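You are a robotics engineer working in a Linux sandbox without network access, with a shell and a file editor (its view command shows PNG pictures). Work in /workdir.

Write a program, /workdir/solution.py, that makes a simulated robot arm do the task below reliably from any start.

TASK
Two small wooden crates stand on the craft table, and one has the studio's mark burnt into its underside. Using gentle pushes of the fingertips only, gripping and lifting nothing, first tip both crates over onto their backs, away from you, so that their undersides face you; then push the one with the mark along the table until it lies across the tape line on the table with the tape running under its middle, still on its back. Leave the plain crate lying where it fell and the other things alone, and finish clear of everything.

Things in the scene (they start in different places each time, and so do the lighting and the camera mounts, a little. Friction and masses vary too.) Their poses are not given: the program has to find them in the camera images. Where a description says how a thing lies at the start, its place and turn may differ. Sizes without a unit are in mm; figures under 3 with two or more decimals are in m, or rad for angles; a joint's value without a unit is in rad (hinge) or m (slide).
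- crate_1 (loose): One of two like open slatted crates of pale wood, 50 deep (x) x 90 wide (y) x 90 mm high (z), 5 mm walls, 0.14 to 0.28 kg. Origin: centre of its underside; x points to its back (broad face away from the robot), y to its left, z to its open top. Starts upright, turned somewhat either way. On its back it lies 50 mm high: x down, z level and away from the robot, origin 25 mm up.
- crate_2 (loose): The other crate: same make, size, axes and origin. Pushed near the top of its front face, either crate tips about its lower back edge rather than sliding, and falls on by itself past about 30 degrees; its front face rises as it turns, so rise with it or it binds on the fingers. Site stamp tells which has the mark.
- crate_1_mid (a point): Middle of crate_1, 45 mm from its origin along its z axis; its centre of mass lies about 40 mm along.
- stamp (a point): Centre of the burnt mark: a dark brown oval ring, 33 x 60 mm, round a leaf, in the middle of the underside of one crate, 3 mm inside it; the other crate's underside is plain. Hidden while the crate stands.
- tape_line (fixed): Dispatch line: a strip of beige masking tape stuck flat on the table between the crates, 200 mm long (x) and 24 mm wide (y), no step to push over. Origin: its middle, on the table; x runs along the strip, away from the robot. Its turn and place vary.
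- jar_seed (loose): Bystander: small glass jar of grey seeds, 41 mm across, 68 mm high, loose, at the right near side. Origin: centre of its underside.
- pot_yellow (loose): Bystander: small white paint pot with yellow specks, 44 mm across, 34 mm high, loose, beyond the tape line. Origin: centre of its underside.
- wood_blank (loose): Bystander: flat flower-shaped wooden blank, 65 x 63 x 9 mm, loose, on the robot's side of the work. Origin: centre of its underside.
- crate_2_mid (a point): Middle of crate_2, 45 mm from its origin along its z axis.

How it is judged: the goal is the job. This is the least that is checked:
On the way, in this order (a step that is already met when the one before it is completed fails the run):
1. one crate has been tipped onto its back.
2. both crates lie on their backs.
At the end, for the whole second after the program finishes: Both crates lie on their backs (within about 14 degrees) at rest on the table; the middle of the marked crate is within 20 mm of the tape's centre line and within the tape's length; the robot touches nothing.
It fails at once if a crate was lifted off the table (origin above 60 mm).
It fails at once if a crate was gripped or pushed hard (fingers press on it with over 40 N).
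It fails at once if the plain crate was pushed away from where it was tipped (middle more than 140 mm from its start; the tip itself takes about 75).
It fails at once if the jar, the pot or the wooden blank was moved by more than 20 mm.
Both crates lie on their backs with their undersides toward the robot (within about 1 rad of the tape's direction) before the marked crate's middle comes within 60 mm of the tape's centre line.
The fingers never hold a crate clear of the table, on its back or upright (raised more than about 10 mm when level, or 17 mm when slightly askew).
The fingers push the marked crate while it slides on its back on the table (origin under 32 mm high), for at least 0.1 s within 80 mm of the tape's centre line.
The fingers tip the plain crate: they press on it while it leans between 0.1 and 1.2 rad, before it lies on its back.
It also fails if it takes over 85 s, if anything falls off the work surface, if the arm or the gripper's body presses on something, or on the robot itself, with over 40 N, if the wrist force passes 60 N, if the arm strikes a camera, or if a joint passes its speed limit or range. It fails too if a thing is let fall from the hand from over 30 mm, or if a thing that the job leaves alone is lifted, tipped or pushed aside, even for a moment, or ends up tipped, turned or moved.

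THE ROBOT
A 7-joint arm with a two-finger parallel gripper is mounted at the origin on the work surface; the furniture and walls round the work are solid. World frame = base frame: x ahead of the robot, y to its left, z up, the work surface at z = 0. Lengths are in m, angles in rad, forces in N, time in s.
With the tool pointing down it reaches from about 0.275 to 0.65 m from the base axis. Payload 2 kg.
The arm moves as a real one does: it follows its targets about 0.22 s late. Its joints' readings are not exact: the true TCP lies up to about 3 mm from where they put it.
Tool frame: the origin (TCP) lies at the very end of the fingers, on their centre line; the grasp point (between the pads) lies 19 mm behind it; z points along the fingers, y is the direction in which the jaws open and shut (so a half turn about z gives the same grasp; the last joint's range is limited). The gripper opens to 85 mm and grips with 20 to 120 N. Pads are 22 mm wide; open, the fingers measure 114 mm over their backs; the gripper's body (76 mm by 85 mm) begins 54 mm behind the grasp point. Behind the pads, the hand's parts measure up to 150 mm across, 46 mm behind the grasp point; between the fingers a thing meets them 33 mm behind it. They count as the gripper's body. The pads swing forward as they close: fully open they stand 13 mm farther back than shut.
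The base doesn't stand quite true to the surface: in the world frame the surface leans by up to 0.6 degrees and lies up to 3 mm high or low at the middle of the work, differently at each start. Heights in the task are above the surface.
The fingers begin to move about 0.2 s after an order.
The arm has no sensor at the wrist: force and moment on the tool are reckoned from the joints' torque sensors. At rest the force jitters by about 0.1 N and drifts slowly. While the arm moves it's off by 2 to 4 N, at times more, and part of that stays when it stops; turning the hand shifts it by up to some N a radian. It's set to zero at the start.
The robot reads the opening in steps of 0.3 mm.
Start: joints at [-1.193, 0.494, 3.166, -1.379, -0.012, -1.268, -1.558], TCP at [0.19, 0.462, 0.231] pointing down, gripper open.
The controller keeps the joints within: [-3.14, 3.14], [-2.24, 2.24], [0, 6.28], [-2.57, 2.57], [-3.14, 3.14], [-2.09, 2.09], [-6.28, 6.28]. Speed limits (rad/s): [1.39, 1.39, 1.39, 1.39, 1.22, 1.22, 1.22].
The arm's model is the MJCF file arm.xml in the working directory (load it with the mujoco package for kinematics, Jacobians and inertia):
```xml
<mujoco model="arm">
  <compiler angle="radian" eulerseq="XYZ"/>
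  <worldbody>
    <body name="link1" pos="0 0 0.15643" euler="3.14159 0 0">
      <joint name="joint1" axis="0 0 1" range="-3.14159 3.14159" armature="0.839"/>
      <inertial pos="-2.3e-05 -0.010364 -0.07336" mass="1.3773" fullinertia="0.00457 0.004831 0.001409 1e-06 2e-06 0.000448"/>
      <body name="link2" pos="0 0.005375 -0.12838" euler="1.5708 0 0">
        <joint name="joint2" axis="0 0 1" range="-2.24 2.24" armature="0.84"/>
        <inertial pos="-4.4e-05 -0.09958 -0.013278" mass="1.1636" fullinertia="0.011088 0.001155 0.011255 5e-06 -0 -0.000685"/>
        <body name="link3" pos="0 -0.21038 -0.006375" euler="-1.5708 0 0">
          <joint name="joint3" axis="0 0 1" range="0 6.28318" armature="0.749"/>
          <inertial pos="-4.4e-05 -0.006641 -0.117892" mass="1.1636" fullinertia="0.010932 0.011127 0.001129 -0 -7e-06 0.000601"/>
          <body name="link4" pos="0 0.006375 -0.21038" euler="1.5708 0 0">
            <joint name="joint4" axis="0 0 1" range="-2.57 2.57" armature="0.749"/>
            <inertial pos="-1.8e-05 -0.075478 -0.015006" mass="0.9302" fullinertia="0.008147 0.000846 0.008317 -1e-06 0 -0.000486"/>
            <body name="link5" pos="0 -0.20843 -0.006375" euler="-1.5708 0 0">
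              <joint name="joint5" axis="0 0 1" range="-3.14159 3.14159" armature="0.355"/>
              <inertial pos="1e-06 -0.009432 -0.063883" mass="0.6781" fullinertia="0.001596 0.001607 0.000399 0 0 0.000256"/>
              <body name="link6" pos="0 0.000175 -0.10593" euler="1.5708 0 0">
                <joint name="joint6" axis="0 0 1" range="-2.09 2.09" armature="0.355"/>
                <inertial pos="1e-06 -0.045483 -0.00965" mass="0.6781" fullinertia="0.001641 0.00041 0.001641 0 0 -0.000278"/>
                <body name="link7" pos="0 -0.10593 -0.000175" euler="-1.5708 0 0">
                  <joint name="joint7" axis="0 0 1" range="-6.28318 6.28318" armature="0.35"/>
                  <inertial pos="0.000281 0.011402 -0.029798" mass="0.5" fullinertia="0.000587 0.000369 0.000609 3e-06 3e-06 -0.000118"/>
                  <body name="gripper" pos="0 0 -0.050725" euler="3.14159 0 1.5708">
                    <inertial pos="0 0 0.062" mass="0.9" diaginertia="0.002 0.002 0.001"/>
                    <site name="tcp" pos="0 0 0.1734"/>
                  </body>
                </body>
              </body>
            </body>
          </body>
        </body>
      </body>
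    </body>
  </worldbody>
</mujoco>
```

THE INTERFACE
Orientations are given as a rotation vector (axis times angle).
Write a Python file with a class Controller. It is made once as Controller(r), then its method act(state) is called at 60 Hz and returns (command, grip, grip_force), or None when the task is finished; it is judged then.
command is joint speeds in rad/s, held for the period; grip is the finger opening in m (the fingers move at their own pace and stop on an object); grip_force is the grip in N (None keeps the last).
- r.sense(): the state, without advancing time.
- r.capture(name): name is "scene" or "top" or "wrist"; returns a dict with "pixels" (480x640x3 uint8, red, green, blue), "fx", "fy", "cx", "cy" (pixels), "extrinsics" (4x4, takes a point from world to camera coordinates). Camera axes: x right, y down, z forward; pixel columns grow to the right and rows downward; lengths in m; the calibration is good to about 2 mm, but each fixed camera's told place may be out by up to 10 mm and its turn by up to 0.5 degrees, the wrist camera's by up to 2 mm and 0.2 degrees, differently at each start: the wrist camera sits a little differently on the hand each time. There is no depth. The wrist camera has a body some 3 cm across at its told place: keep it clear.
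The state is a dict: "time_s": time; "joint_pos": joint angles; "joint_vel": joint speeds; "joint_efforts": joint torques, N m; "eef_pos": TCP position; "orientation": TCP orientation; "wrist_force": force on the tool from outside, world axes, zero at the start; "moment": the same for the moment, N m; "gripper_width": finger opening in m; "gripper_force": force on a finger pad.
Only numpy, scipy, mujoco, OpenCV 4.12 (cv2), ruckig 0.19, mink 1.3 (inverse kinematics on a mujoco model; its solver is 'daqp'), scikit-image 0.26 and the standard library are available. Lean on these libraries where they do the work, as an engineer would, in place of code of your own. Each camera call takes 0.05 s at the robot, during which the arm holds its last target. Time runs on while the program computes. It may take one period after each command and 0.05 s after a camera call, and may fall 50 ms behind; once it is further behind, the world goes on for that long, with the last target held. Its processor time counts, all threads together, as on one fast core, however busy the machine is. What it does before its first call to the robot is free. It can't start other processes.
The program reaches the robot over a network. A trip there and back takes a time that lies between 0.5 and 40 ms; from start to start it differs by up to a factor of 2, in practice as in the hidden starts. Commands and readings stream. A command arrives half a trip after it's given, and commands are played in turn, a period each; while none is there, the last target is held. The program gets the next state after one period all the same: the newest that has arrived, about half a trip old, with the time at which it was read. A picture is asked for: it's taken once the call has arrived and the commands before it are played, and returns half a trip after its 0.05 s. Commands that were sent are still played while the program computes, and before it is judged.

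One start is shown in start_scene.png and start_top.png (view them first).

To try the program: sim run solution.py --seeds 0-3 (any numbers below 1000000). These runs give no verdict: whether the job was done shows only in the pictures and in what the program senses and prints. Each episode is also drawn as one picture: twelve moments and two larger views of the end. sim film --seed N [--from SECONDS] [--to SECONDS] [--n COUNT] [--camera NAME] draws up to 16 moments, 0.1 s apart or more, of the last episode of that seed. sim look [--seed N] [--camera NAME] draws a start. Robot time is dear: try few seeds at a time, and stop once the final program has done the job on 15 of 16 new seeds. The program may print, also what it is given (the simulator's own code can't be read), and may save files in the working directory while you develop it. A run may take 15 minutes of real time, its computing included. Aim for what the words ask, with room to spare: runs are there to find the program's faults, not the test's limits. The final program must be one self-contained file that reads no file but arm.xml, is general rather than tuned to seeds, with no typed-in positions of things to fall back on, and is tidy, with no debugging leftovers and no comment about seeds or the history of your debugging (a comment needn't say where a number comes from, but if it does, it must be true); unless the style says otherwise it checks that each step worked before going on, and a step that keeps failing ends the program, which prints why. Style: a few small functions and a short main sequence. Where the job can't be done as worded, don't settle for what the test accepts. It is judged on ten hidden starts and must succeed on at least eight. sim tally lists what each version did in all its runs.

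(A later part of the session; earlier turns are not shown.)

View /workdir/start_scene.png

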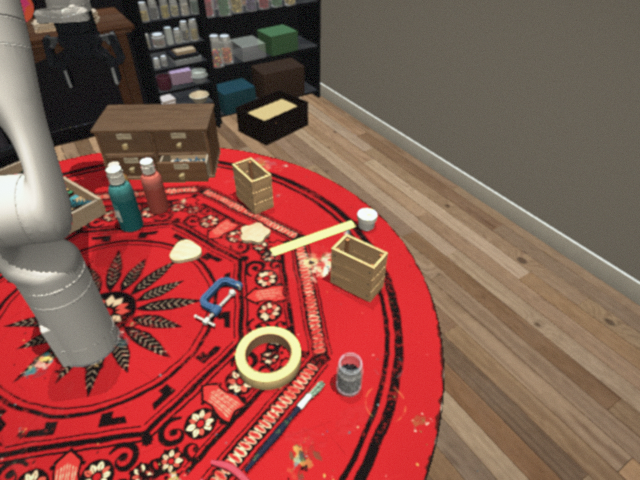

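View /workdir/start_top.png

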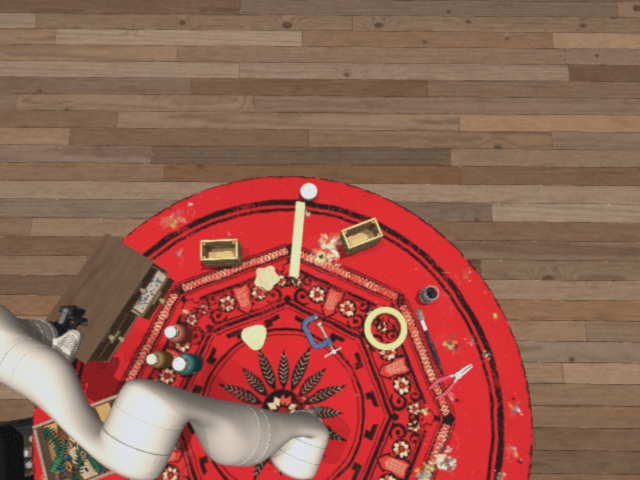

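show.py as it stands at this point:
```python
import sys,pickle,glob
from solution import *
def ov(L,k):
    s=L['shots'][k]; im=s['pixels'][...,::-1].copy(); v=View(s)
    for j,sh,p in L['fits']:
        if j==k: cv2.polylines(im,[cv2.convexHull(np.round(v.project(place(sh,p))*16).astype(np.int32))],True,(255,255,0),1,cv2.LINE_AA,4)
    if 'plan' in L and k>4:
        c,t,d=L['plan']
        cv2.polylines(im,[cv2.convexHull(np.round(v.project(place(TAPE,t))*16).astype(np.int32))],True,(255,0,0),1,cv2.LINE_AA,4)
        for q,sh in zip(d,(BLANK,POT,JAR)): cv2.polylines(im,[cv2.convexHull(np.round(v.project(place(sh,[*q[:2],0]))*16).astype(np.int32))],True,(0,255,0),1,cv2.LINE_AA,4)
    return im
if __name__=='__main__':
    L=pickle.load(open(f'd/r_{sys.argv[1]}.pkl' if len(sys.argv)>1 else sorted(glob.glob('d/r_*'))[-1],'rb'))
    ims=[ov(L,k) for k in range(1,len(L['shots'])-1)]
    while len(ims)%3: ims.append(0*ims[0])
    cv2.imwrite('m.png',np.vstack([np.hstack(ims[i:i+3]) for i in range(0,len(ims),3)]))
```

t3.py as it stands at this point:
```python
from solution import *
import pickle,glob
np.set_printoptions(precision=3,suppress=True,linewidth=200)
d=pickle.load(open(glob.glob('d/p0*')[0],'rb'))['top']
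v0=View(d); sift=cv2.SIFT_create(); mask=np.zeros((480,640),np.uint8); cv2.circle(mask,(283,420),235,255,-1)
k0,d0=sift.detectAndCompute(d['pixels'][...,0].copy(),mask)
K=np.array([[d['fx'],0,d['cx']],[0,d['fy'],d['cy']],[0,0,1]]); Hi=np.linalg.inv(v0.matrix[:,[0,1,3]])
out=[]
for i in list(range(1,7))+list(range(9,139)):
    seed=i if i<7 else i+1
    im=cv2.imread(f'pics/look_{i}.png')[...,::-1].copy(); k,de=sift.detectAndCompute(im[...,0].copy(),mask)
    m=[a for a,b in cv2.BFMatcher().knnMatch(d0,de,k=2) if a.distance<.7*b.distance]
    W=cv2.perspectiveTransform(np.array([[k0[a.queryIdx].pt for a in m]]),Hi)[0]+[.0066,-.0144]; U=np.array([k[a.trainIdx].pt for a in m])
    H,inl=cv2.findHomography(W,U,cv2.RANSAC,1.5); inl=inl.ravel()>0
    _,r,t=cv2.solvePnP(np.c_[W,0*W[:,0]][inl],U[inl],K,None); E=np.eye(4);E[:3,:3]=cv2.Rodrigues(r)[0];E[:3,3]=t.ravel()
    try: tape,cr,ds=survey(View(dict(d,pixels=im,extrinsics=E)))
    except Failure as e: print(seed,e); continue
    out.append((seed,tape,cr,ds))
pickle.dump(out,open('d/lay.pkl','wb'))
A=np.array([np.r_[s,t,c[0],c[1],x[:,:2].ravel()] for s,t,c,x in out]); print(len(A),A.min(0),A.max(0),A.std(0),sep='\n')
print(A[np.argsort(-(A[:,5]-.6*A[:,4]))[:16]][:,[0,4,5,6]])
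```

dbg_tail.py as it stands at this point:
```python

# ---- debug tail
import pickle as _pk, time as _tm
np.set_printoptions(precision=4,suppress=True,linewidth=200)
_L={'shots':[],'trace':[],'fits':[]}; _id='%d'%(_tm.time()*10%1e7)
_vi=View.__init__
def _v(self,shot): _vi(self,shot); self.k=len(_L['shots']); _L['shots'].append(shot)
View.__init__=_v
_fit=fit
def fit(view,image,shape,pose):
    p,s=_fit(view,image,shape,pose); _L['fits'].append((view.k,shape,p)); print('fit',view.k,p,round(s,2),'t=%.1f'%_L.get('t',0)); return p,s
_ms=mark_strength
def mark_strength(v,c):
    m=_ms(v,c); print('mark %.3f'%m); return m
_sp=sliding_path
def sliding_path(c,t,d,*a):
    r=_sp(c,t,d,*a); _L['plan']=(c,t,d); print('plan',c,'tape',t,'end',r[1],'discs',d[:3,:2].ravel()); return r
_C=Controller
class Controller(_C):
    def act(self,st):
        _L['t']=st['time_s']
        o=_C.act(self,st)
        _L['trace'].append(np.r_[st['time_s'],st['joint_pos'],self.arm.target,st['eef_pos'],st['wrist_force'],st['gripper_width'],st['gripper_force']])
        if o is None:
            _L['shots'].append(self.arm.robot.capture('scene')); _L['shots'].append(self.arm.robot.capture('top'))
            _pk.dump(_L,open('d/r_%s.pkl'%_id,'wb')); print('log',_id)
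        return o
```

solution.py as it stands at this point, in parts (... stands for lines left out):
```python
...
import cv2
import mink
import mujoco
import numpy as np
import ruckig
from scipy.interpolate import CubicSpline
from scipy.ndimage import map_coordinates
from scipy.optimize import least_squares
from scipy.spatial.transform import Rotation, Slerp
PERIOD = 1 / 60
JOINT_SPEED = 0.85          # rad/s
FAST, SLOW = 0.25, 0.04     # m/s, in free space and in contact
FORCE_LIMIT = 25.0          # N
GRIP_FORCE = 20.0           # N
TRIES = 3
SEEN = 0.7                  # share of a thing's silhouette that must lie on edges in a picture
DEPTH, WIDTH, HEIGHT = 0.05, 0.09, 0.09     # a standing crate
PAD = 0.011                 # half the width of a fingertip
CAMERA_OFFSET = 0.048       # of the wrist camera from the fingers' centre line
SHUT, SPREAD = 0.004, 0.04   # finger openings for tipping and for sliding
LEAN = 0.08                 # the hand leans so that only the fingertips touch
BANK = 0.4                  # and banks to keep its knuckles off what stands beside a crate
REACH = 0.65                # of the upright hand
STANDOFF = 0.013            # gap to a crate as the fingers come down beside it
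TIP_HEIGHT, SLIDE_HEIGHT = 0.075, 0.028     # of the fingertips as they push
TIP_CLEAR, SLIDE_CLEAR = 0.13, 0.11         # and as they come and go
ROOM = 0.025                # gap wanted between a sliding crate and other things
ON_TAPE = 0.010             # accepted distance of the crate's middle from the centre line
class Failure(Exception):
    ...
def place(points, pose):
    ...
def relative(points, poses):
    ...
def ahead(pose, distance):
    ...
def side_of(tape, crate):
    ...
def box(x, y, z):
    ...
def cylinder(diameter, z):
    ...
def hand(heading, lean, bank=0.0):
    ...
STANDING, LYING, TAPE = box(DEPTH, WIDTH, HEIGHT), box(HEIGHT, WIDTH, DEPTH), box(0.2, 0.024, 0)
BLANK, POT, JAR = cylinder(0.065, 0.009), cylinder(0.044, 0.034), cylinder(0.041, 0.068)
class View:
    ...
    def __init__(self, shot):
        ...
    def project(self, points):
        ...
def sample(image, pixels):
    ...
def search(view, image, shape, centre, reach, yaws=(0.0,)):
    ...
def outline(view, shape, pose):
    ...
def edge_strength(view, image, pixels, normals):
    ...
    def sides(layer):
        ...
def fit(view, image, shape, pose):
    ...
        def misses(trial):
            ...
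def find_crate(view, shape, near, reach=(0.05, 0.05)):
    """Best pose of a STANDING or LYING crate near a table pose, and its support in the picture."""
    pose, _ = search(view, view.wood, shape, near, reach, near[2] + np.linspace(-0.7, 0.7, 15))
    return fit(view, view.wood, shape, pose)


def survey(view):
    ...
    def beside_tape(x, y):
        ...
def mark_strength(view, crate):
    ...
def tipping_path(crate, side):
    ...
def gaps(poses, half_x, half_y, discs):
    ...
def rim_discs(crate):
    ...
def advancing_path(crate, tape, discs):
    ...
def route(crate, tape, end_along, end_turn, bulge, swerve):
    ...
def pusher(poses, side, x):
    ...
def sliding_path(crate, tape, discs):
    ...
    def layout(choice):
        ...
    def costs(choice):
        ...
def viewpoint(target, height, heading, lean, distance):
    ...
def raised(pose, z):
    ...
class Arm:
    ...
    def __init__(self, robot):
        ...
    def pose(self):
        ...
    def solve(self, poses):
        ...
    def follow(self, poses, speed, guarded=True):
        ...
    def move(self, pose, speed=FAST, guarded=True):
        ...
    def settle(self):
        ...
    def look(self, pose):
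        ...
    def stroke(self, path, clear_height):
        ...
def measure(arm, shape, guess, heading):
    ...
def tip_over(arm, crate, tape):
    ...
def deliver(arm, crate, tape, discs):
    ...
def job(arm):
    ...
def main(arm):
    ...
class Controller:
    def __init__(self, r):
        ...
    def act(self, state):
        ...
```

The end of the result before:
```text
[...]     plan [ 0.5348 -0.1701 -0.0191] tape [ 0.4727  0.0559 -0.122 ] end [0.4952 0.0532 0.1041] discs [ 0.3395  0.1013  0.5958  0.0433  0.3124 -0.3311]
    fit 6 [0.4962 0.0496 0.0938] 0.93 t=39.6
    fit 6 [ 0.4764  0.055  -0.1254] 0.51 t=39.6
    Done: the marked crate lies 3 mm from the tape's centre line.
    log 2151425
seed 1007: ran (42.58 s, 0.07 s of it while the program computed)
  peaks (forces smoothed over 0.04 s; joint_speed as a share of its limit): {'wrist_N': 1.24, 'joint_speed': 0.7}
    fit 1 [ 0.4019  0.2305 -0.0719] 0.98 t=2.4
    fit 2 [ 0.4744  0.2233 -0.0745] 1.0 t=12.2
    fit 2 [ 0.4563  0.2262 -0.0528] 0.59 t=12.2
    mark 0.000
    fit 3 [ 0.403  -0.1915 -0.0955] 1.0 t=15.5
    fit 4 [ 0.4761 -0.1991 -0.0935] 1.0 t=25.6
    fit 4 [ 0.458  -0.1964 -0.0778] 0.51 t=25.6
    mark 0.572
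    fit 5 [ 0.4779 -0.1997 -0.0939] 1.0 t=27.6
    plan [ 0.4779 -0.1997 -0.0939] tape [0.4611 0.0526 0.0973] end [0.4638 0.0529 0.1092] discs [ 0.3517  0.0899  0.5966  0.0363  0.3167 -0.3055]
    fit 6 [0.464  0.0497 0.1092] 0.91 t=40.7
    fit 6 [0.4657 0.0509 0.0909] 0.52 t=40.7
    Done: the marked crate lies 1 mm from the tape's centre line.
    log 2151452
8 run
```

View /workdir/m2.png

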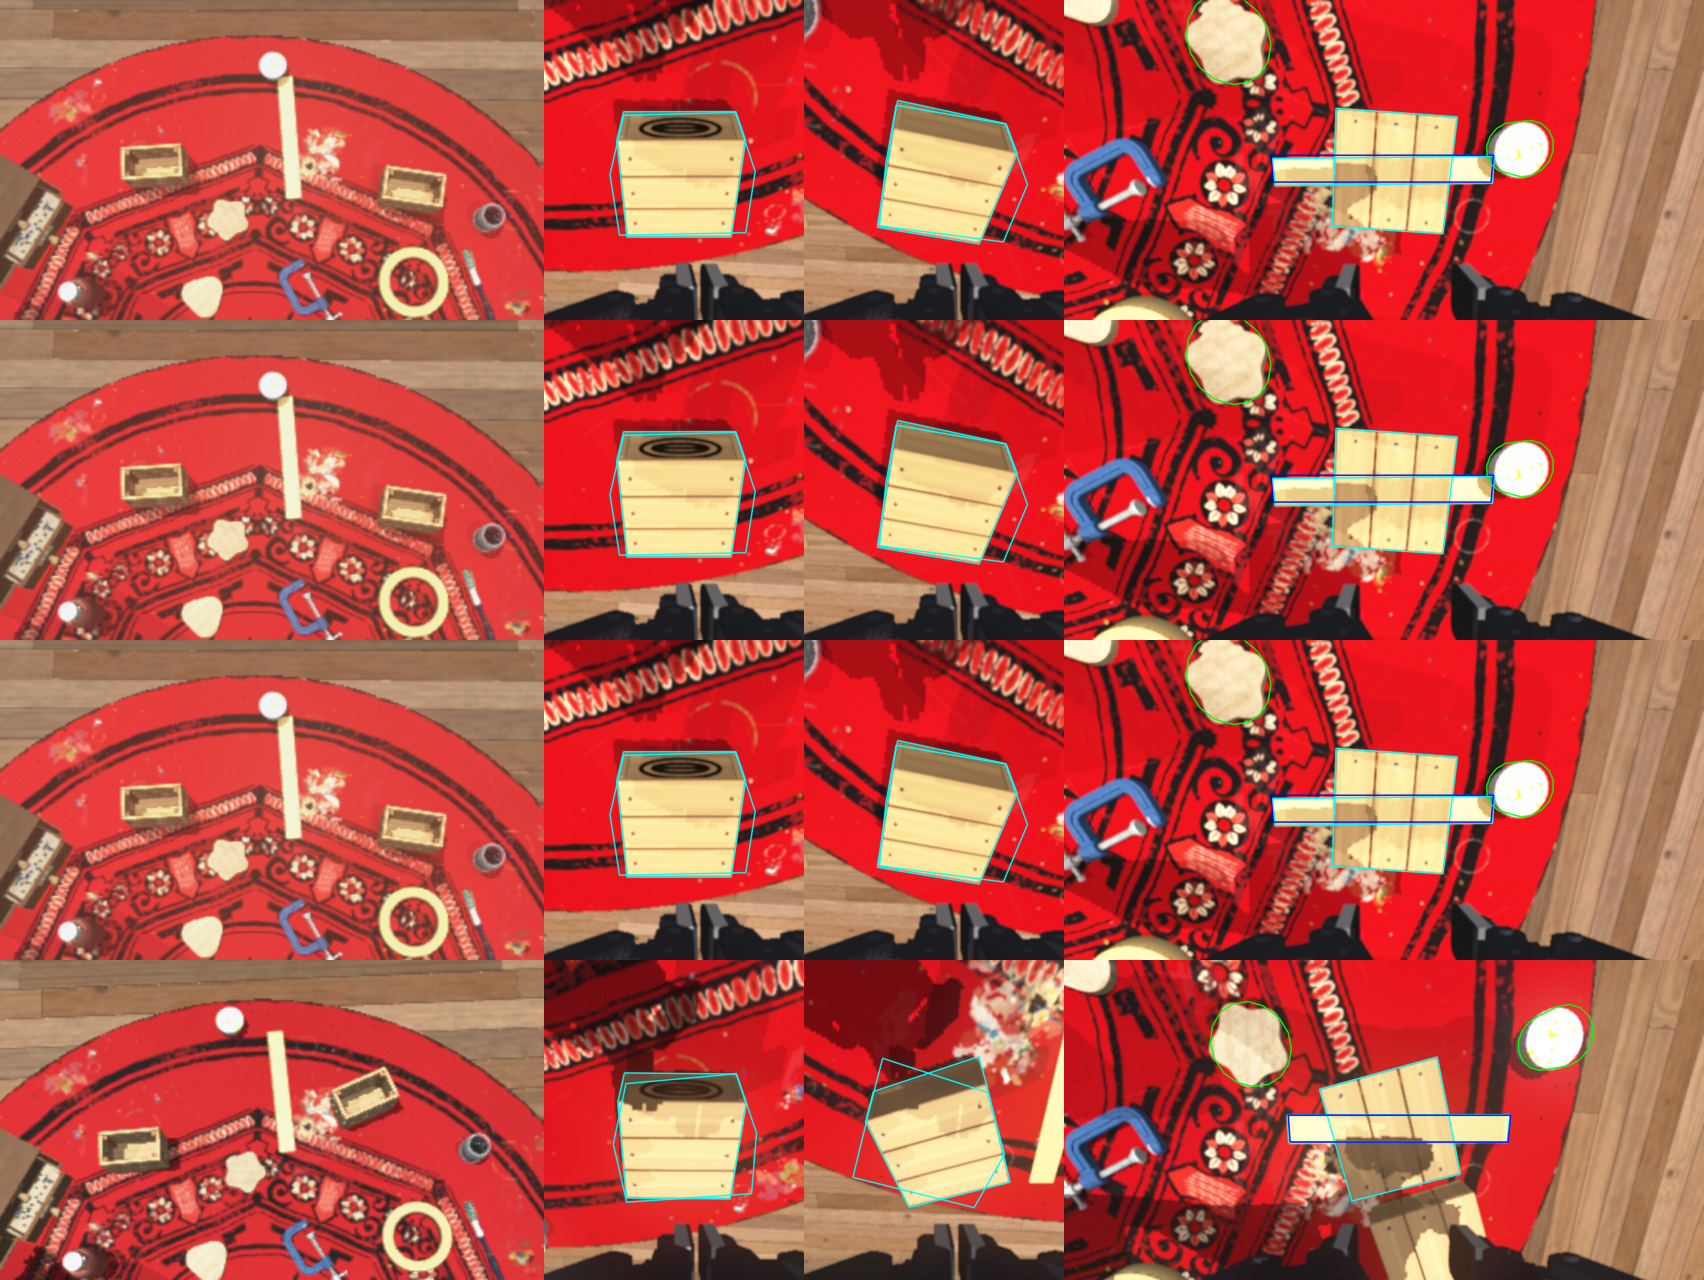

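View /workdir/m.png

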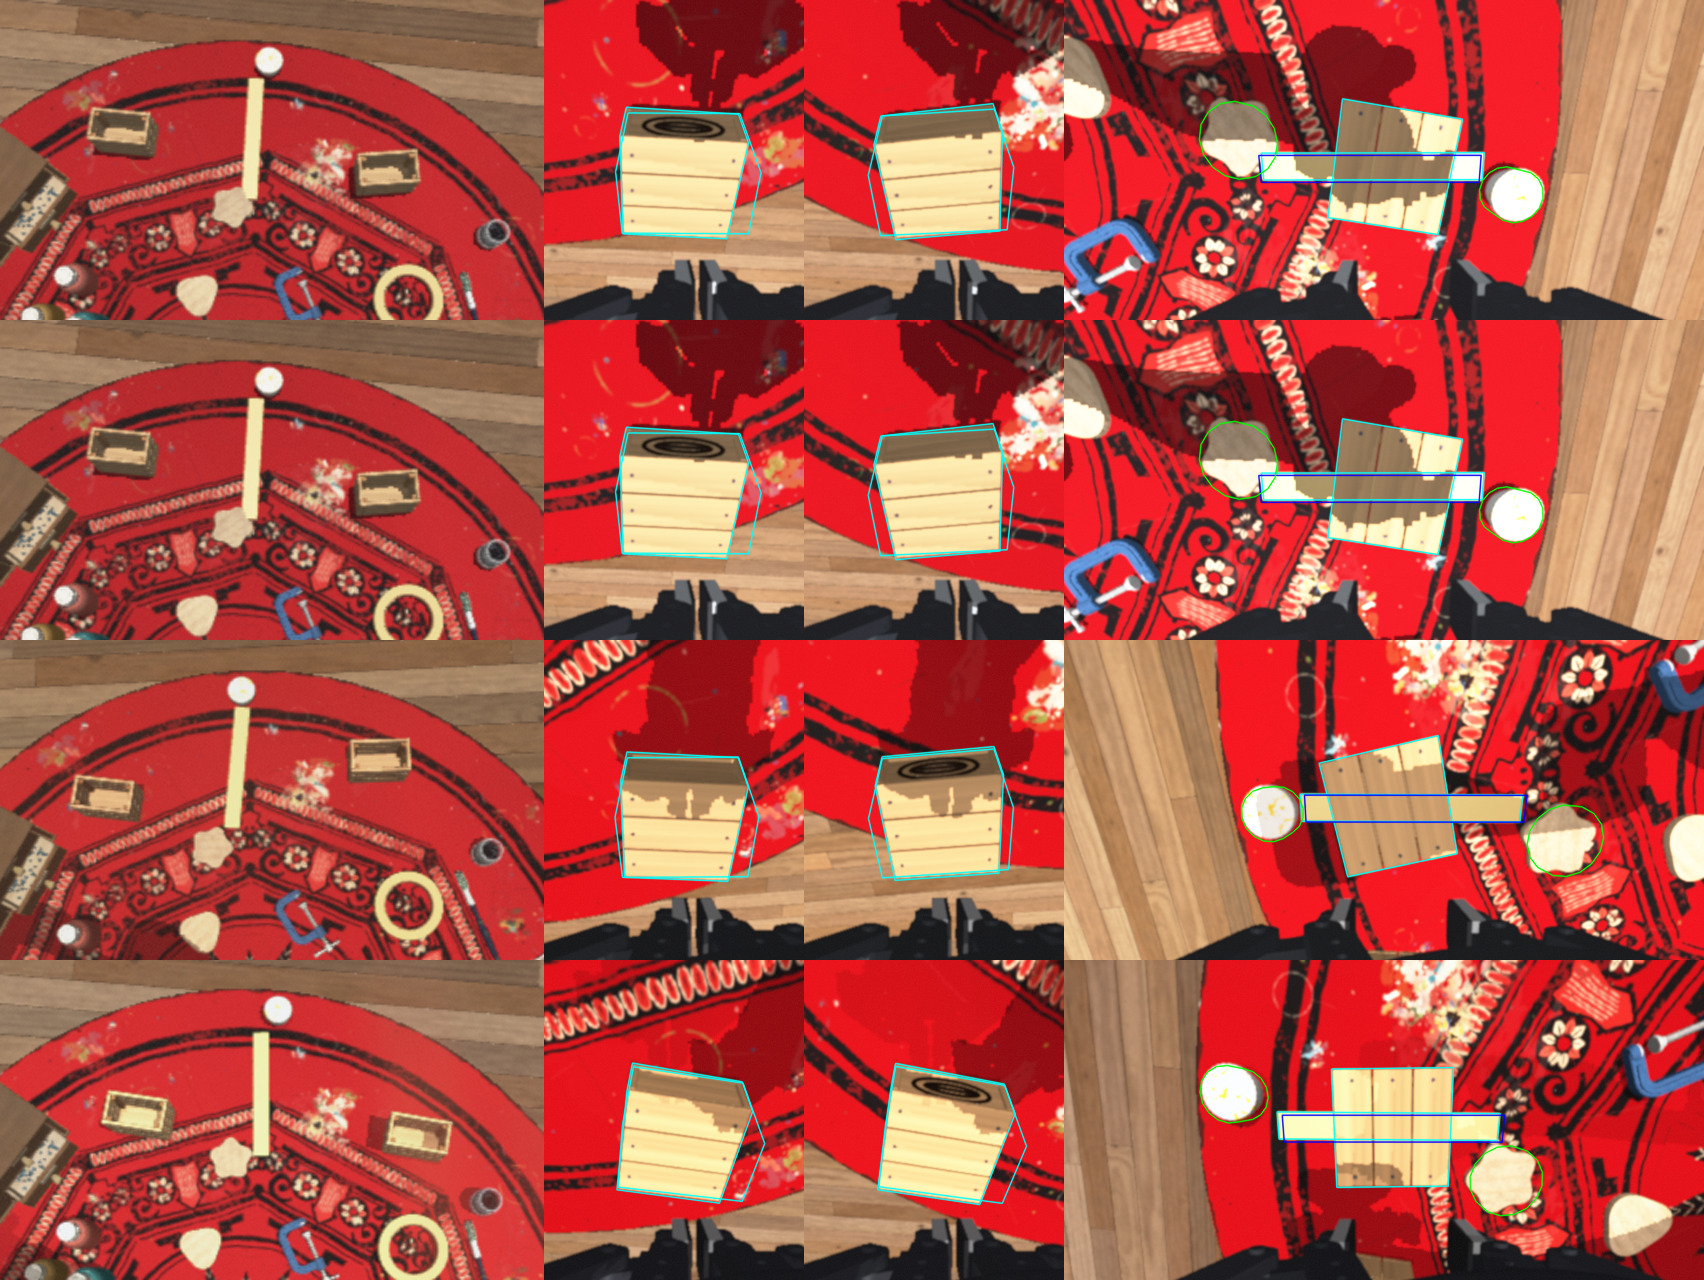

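```bash
cd /workdir; sim run solution.py --seeds 1008-1015 | grep -v printed; ls pics | grep film; python -c "
import cv2,glob;print(cv2.imread(glob.glob('pics/film*1008.png')[0]).shape)"; cp pics/film_*_1008.png m.png
```

View /workdir/m.png

```text
seed 1008: ran (41.63 s, 0.12 s of it while the program computed)
  peaks (forces smoothed over 0.04 s; joint_speed as a share of its limit): {'wrist_N': 1.06, 'joint_speed': 0.7}
    Done: the marked crate lies 3 mm from the tape's centre line.
seed 1009: ran (46.79 s, 0.06 s of it while the program computed)
  peaks (forces smoothed over 0.04 s; joint_speed as a share of its limit): {'wrist_N': 3.04, 'joint_speed': 0.7}
    Done: the marked crate lies 1 mm from the tape's centre line.
seed 1010: ran (40.14 s, 0.12 s of it while the program computed)
  peaks (forces smoothed over 0.04 s; joint_speed as a share of its limit): {'wrist_N': 0.94, 'joint_speed': 0.7}
    Done: the marked crate lies 1 mm from the tape's centre line.
seed 1011: ran (51.73 s, 0.12 s of it while the program computed)
  peaks (forces smoothed over 0.04 s; joint_speed as a share of its limit): {'wrist_N': 2.77, 'joint_speed': 0.7}
    Done: the marked crate lies 3 mm from the tape's centre line.
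seed 1012: ran (43.28 s)
  peaks (forces smoothed over 0.04 s; joint_speed as a share of its limit): {'wrist_N': 2.86, 'joint_speed': 0.7}
    Done: the marked crate lies 1 mm from the tape's centre line.
seed 1013: ran (32.3 s, 0.06 s of it while the program computed)
  peaks (forces smoothed over 0.04 s; joint_speed as a share of its limit): {'wrist_N': 0.89, 'joint_speed': 0.7}
    Stopped: no standing crate is to be seen where one should be.
seed 1014: ran (51.03 s, 0.05 s of it while the program computed)
  peaks (forces smoothed over 0.04 s; joint_speed as a share of its limit): {'wrist_N': 2.12, 'joint_speed': 0.7}
    Done: the marked crate lies 0 mm from the tape's centre line.
seed 1015: ran (39.27 s, 0.07 s of it while the program computed)
  peaks (forces smoothed over 0.04 s; joint_speed as a share of its limit): {'wrist_N': 1.34, 'joint_speed': 0.7}
    Done: the marked crate lies 1 mm from the tape's centre line.
seed 1008 drawn, picture: /workdir/pics/film_24_1008.png
seed 1009 drawn, picture: /workdir/pics/film_24_1009.png
seed 1010 drawn, picture: /workdir/pics/film_24_1010.png
seed 1011 drawn, picture: /workdir/pics/film_24_1011.png
seed 1012 drawn, picture: /workdir/pics/film_24_1012.png
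seed 1013 drawn, picture: /workdir/pics/film_24_1013.png
seed 1014 drawn, picture: /workdir/pics/film_24_1014.png
seed 1015 drawn, picture: /workdir/pics/film_24_1015.png
8 run
film_16_1000.png
film_16_1001.png
film_16_1002.png
film_16_1003.png
film_16_1004.png
film_16_1005.png
film_16_1006.png
film_16_1007.png
film_24_1008.png
film_24_1009.png
film_24_1010.png
film_24_1011.png
film_24_1012.png
film_24_1013.png
film_24_1014.png
film_24_1015.png
film_2_1.png
film_3_28.png
film_4_61.png
film_5_137.png
film_6_14.png
film_7_117.png
film_8_28.png
(1125, 1200, 3)
```

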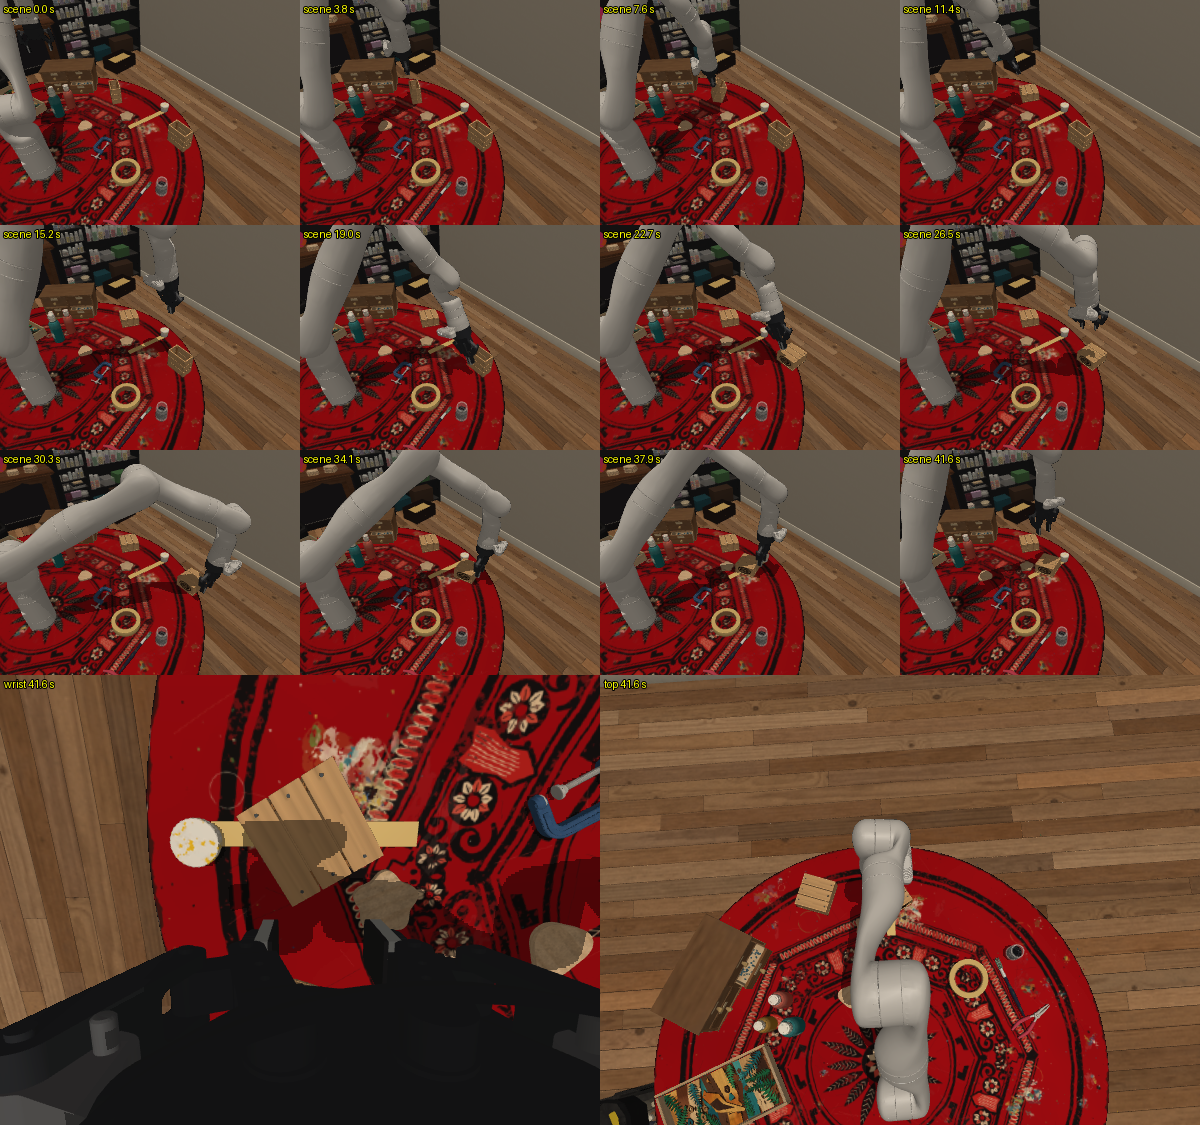

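```bash
cd /workdir; sed -i "s/_id='%d'%(_tm.time()\*10%1e7)/_id='%d_%d'%(_tm.time()*10%1e7,_tm.time_ns()%99991)/" dbg_tail.py; cp pics/film_24_1013.png m2.png; cat solution.py dbg_tail.py > dbg.py; sim run dbg.py --seeds 1013; python show.py
```

View /workdir/m.png

```text
seed 1013: ran (32.42 s, 0.06 s of it while the program computed)
  peaks (forces smoothed over 0.04 s; joint_speed as a share of its limit): {'wrist_N': 0.89, 'joint_speed': 0.7}
  printed:
    fit 0 [0.4761 0.0254 0.141 ] 1.0 t=0.0
    fit 0 [ 0.3901  0.1618 -0.1522] 0.95 t=0.0
    fit 0 [ 0.4602 -0.2058 -0.2238] 1.0 t=0.0
    fit 1 [ 0.3905  0.1565 -0.1503] 0.99 t=2.5
    fit 2 [ 0.4602  0.1452 -0.1427] 1.0 t=12.4
    fit 2 [ 0.4437  0.1471 -0.0708] 0.41 t=12.4
    mark 0.487
    fit 3 [ 0.462  -0.2061 -0.2241] 1.0 t=15.5
    fit 4 [ 0.5161 -0.2189 -0.202 ] 0.45 t=25.4
    fit 4 [ 0.5103 -0.2173 -0.2556] 0.51 t=25.4
    fit 5 [ 0.5105 -0.2129 -0.1954] 0.61 t=27.9
    fit 6 [ 0.5123 -0.2139 -0.2   ] 0.49 t=29.0
    fit 7 [ 0.5086 -0.2166 -0.4522] 0.34 t=30.1
    Stopped: no standing crate is to be seen where one should be.
    log 2153251_7471
seed 1013 drawn, picture: /workdir/pics/film_25_1013.png
1 run
```

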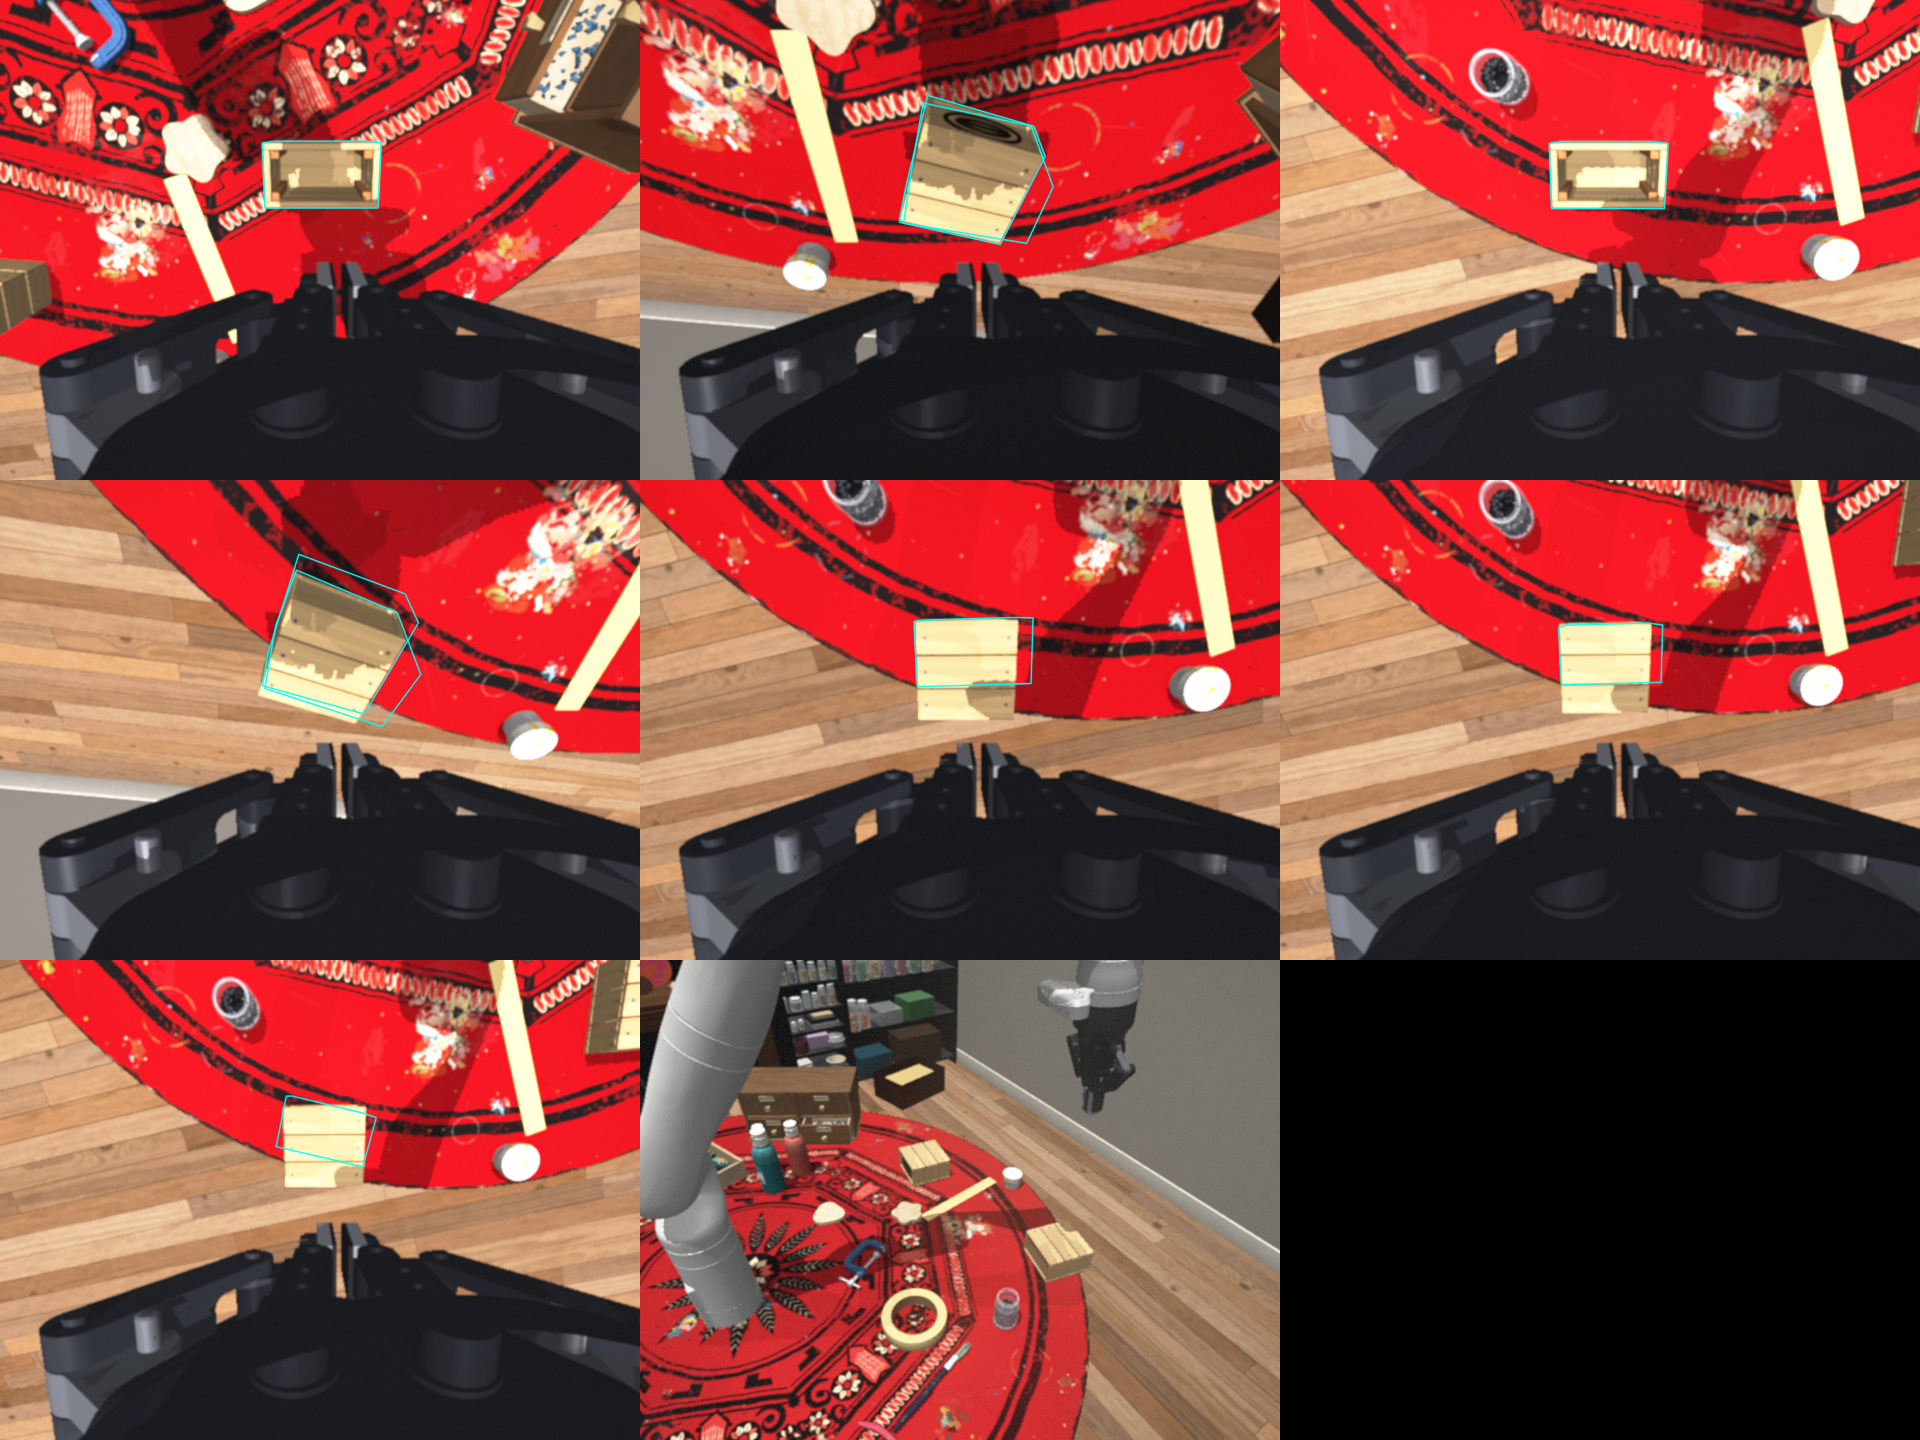

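```bash
cd /workdir; python - <<'E'
s=open('solution.py').read()
a="""    return fit(view, view.wood, shape, pose)
"""
assert s.count(a)==1
s=s.replace(a,"""    # The floor behind a crate can draw the search off, so the fit starts from several poses.
    starts = [near] + [ahead(pose, step) for step in (0, -0.012, 0.012, 0.024)]
    return max((fit(view, view.wood, shape, start) for start in starts), key=lambda item: item[1])
""")
open('solution.py','w').write(s)
E
cat > t6.py <<'E'
from show import *
import time
np.set_printoptions(precision=2,suppress=True,linewidth=200); rng=np.random.default_rng(0)
for f in sorted(glob.glob('d/r_*')):
    L=pickle.load(open(f,'rb')); seen={0}; o=f[4:11]
    for k,sh,p in L['fits']:
        if k in seen or np.array_equal(sh,TAPE): continue
        seen.add(k); v=View(L['shots'][k])
        lying=k not in(1,3) or (k==3 and '2148187' in f); sh,ot=(LYING,STANDING) if lying else (STANDING,LYING)
        q,s=find_crate(v,sh,p); R=[find_crate(v,sh,q+rng.uniform(-1,1,3)*[.02,.02,.15]) for _ in range(5)]
        err=max(np.linalg.norm((r-q)[:2]) for r,_ in R)*1e3; ey=max(abs(r-q)[2] for r,_ in R)
        o+=' | %d %.2f e%.1f/%.2f o%.2f'%(k,min(x for _,x in R),err,ey,find_crate(v,ot,ahead(q,-.035 if lying else .035),(.06,.06))[1])
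    print(o)
E
python t6.py; cp d/lay.pkl d/lay0.pkl; python t3.py | head -3; python -c "
import pickle,numpy as np
a,b=[pickle.load(open(f,'rb')) for f in('d/lay0.pkl','d/lay.pkl')]
print(np.max([np.abs(np.array(x[2])-y[2]) for x,y in zip(a,b)],0))"
```

```text
2141375 | 1 1.00 e0.0/0.00 o0.28 | 2 1.00 e0.0/0.00 o0.40 | 3 1.00 e0.0/0.00 o0.33 | 4 1.00 e0.0/0.00 o0.43 | 5 1.00 e0.0/0.00 o0.74 | 6 0.88 e0.0/0.00 o0.69
2148187 | 1 1.00 e0.0/0.00 o0.34 | 2 0.97 e0.1/0.00 o0.62 | 3 0.99 e0.0/0.00 o0.55 | 4 0.98 e0.0/0.00 o0.72 | 5 0.99 e0.0/0.00 o0.76
2148461 | 1 0.99 e0.0/0.00 o0.27 | 2 1.00 e0.0/0.00 o0.47 | 3 1.00 e0.0/0.00 o0.26 | 4 0.92 e0.0/0.00 o0.50 | 5 0.89 e0.0/0.00 o0.65 | 6 0.91 e0.0/0.00 o0.47
2148789 | 1 0.86 e0.2/0.00 o0.38 | 2 0.90 e0.0/0.00 o0.61 | 3 0.99 e0.0/0.00 o0.43 | 4 1.00 e0.0/0.00 o0.46 | 5 1.00 e0.0/0.00 o0.74 | 6 0.96 e0.0/0.00 o0.72
2149143 | 1 1.00 e0.0/0.00 o0.31 | 2 1.00 e0.0/0.00 o0.40 | 3 0.99 e0.0/0.00 o0.51 | 4 1.00 e0.0/0.00 o0.52 | 5 1.00 e0.0/0.00 o0.31 | 6 0.93 e0.0/0.00 o0.68
2149443 | 1 0.97 e0.0/0.00 o0.49 | 2 1.00 e0.0/0.00 o0.36 | 3 1.00 e0.0/0.00 o0.41 | 4 0.99 e0.0/0.00 o0.56 | 5 1.00 e0.0/0.00 o0.75 | 6 0.94 e0.0/0.00 o0.68
2150496 | 1 1.00 e0.0/0.00 o0.36 | 2 0.97 e0.0/0.00 o0.62 | 3 1.00 e0.0/0.00 o0.27 | 4 0.97 e0.0/0.00 o0.31 | 5 0.98 e0.0/0.00 o0.73 | 6 0.95 e0.0/0.00 o0.65
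2151020 | 1 0.97 e0.0/0.00 o0.40 | 2 1.00 e0.0/0.00 o0.40 | 3 1.00 e0.0/0.00 o0.26 | 4 1.00 e0.0/0.00 o0.55 | 5 1.00 e0.0/0.00 o0.67 | 6 0.95 e0.0/0.00 o0.62
2151021 | 1 0.99 e0.0/0.00 o0.24 | 2 1.00 e0.0/0.00 o0.42 | 3 0.95 e0.0/0.00 o0.34 | 4 1.00 e0.0/0.00 o0.36 | 5 1.00 e0.0/0.00 o0.61 | 6 0.89 e0.0/0.00 o0.56
2151391 | 1 0.99 e0.0/0.00 o0.24 | 2 0.99 e0.0/0.00 o0.46 | 3 0.99 e0.0/0.00 o0.26 | 4 0.96 e0.2/0.00 o0.42 | 5 0.98 e0.0/0.00 o0.67 | 6 0.94 e0.0/0.00 o0.61
2151425 | 1 1.00 e0.0/0.00 o0.34 | 2 1.00 e0.0/0.00 o0.47 | 3 1.00 e0.0/0.00 o0.22 | 4 0.92 e0.0/0.00 o0.57 | 5 0.93 e0.0/0.00 o0.61 | 6 0.93 e0.0/0.00 o0.57
2151452 | 1 0.98 e0.0/0.00 o0.42 | 2 0.98 e0.0/0.00 o0.60 | 3 1.00 e0.0/0.00 o0.42 | 4 1.00 e0.0/0.00 o0.53 | 5 1.00 e0.0/0.00 o0.71 | 6 0.91 e0.0/0.00 o0.52
2153251 | 1 0.99 e0.0/0.00 o0.35 | 2 1.00 e0.0/0.00 o0.44 | 3 1.00 e0.0/0.00 o0.49 | 4 0.91 e0.0/0.00 o0.51 | 5 0.93 e0.0/0.00 o0.61 | 6 0.95 e0.0/0.00 o0.71 | 7 0.94 e0.0/0.00 o0.67
136
[ 1.     0.448 -0.021 -0.152  0.36   0.155 -0.417  0.357 -0.252 -0.346  0.326  0.041  0.57  -0.017  0.276 -0.341]
[139.      0.523   0.066   0.147   0.49    0.316   0.373   0.492  -0.104   0.527   0.414   0.141   0.614   0.103   0.369  -0.247]
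[[0.00016038 0.00025628 0.006528  ]
 [0.00231966 0.00014719 0.06224781]]
```

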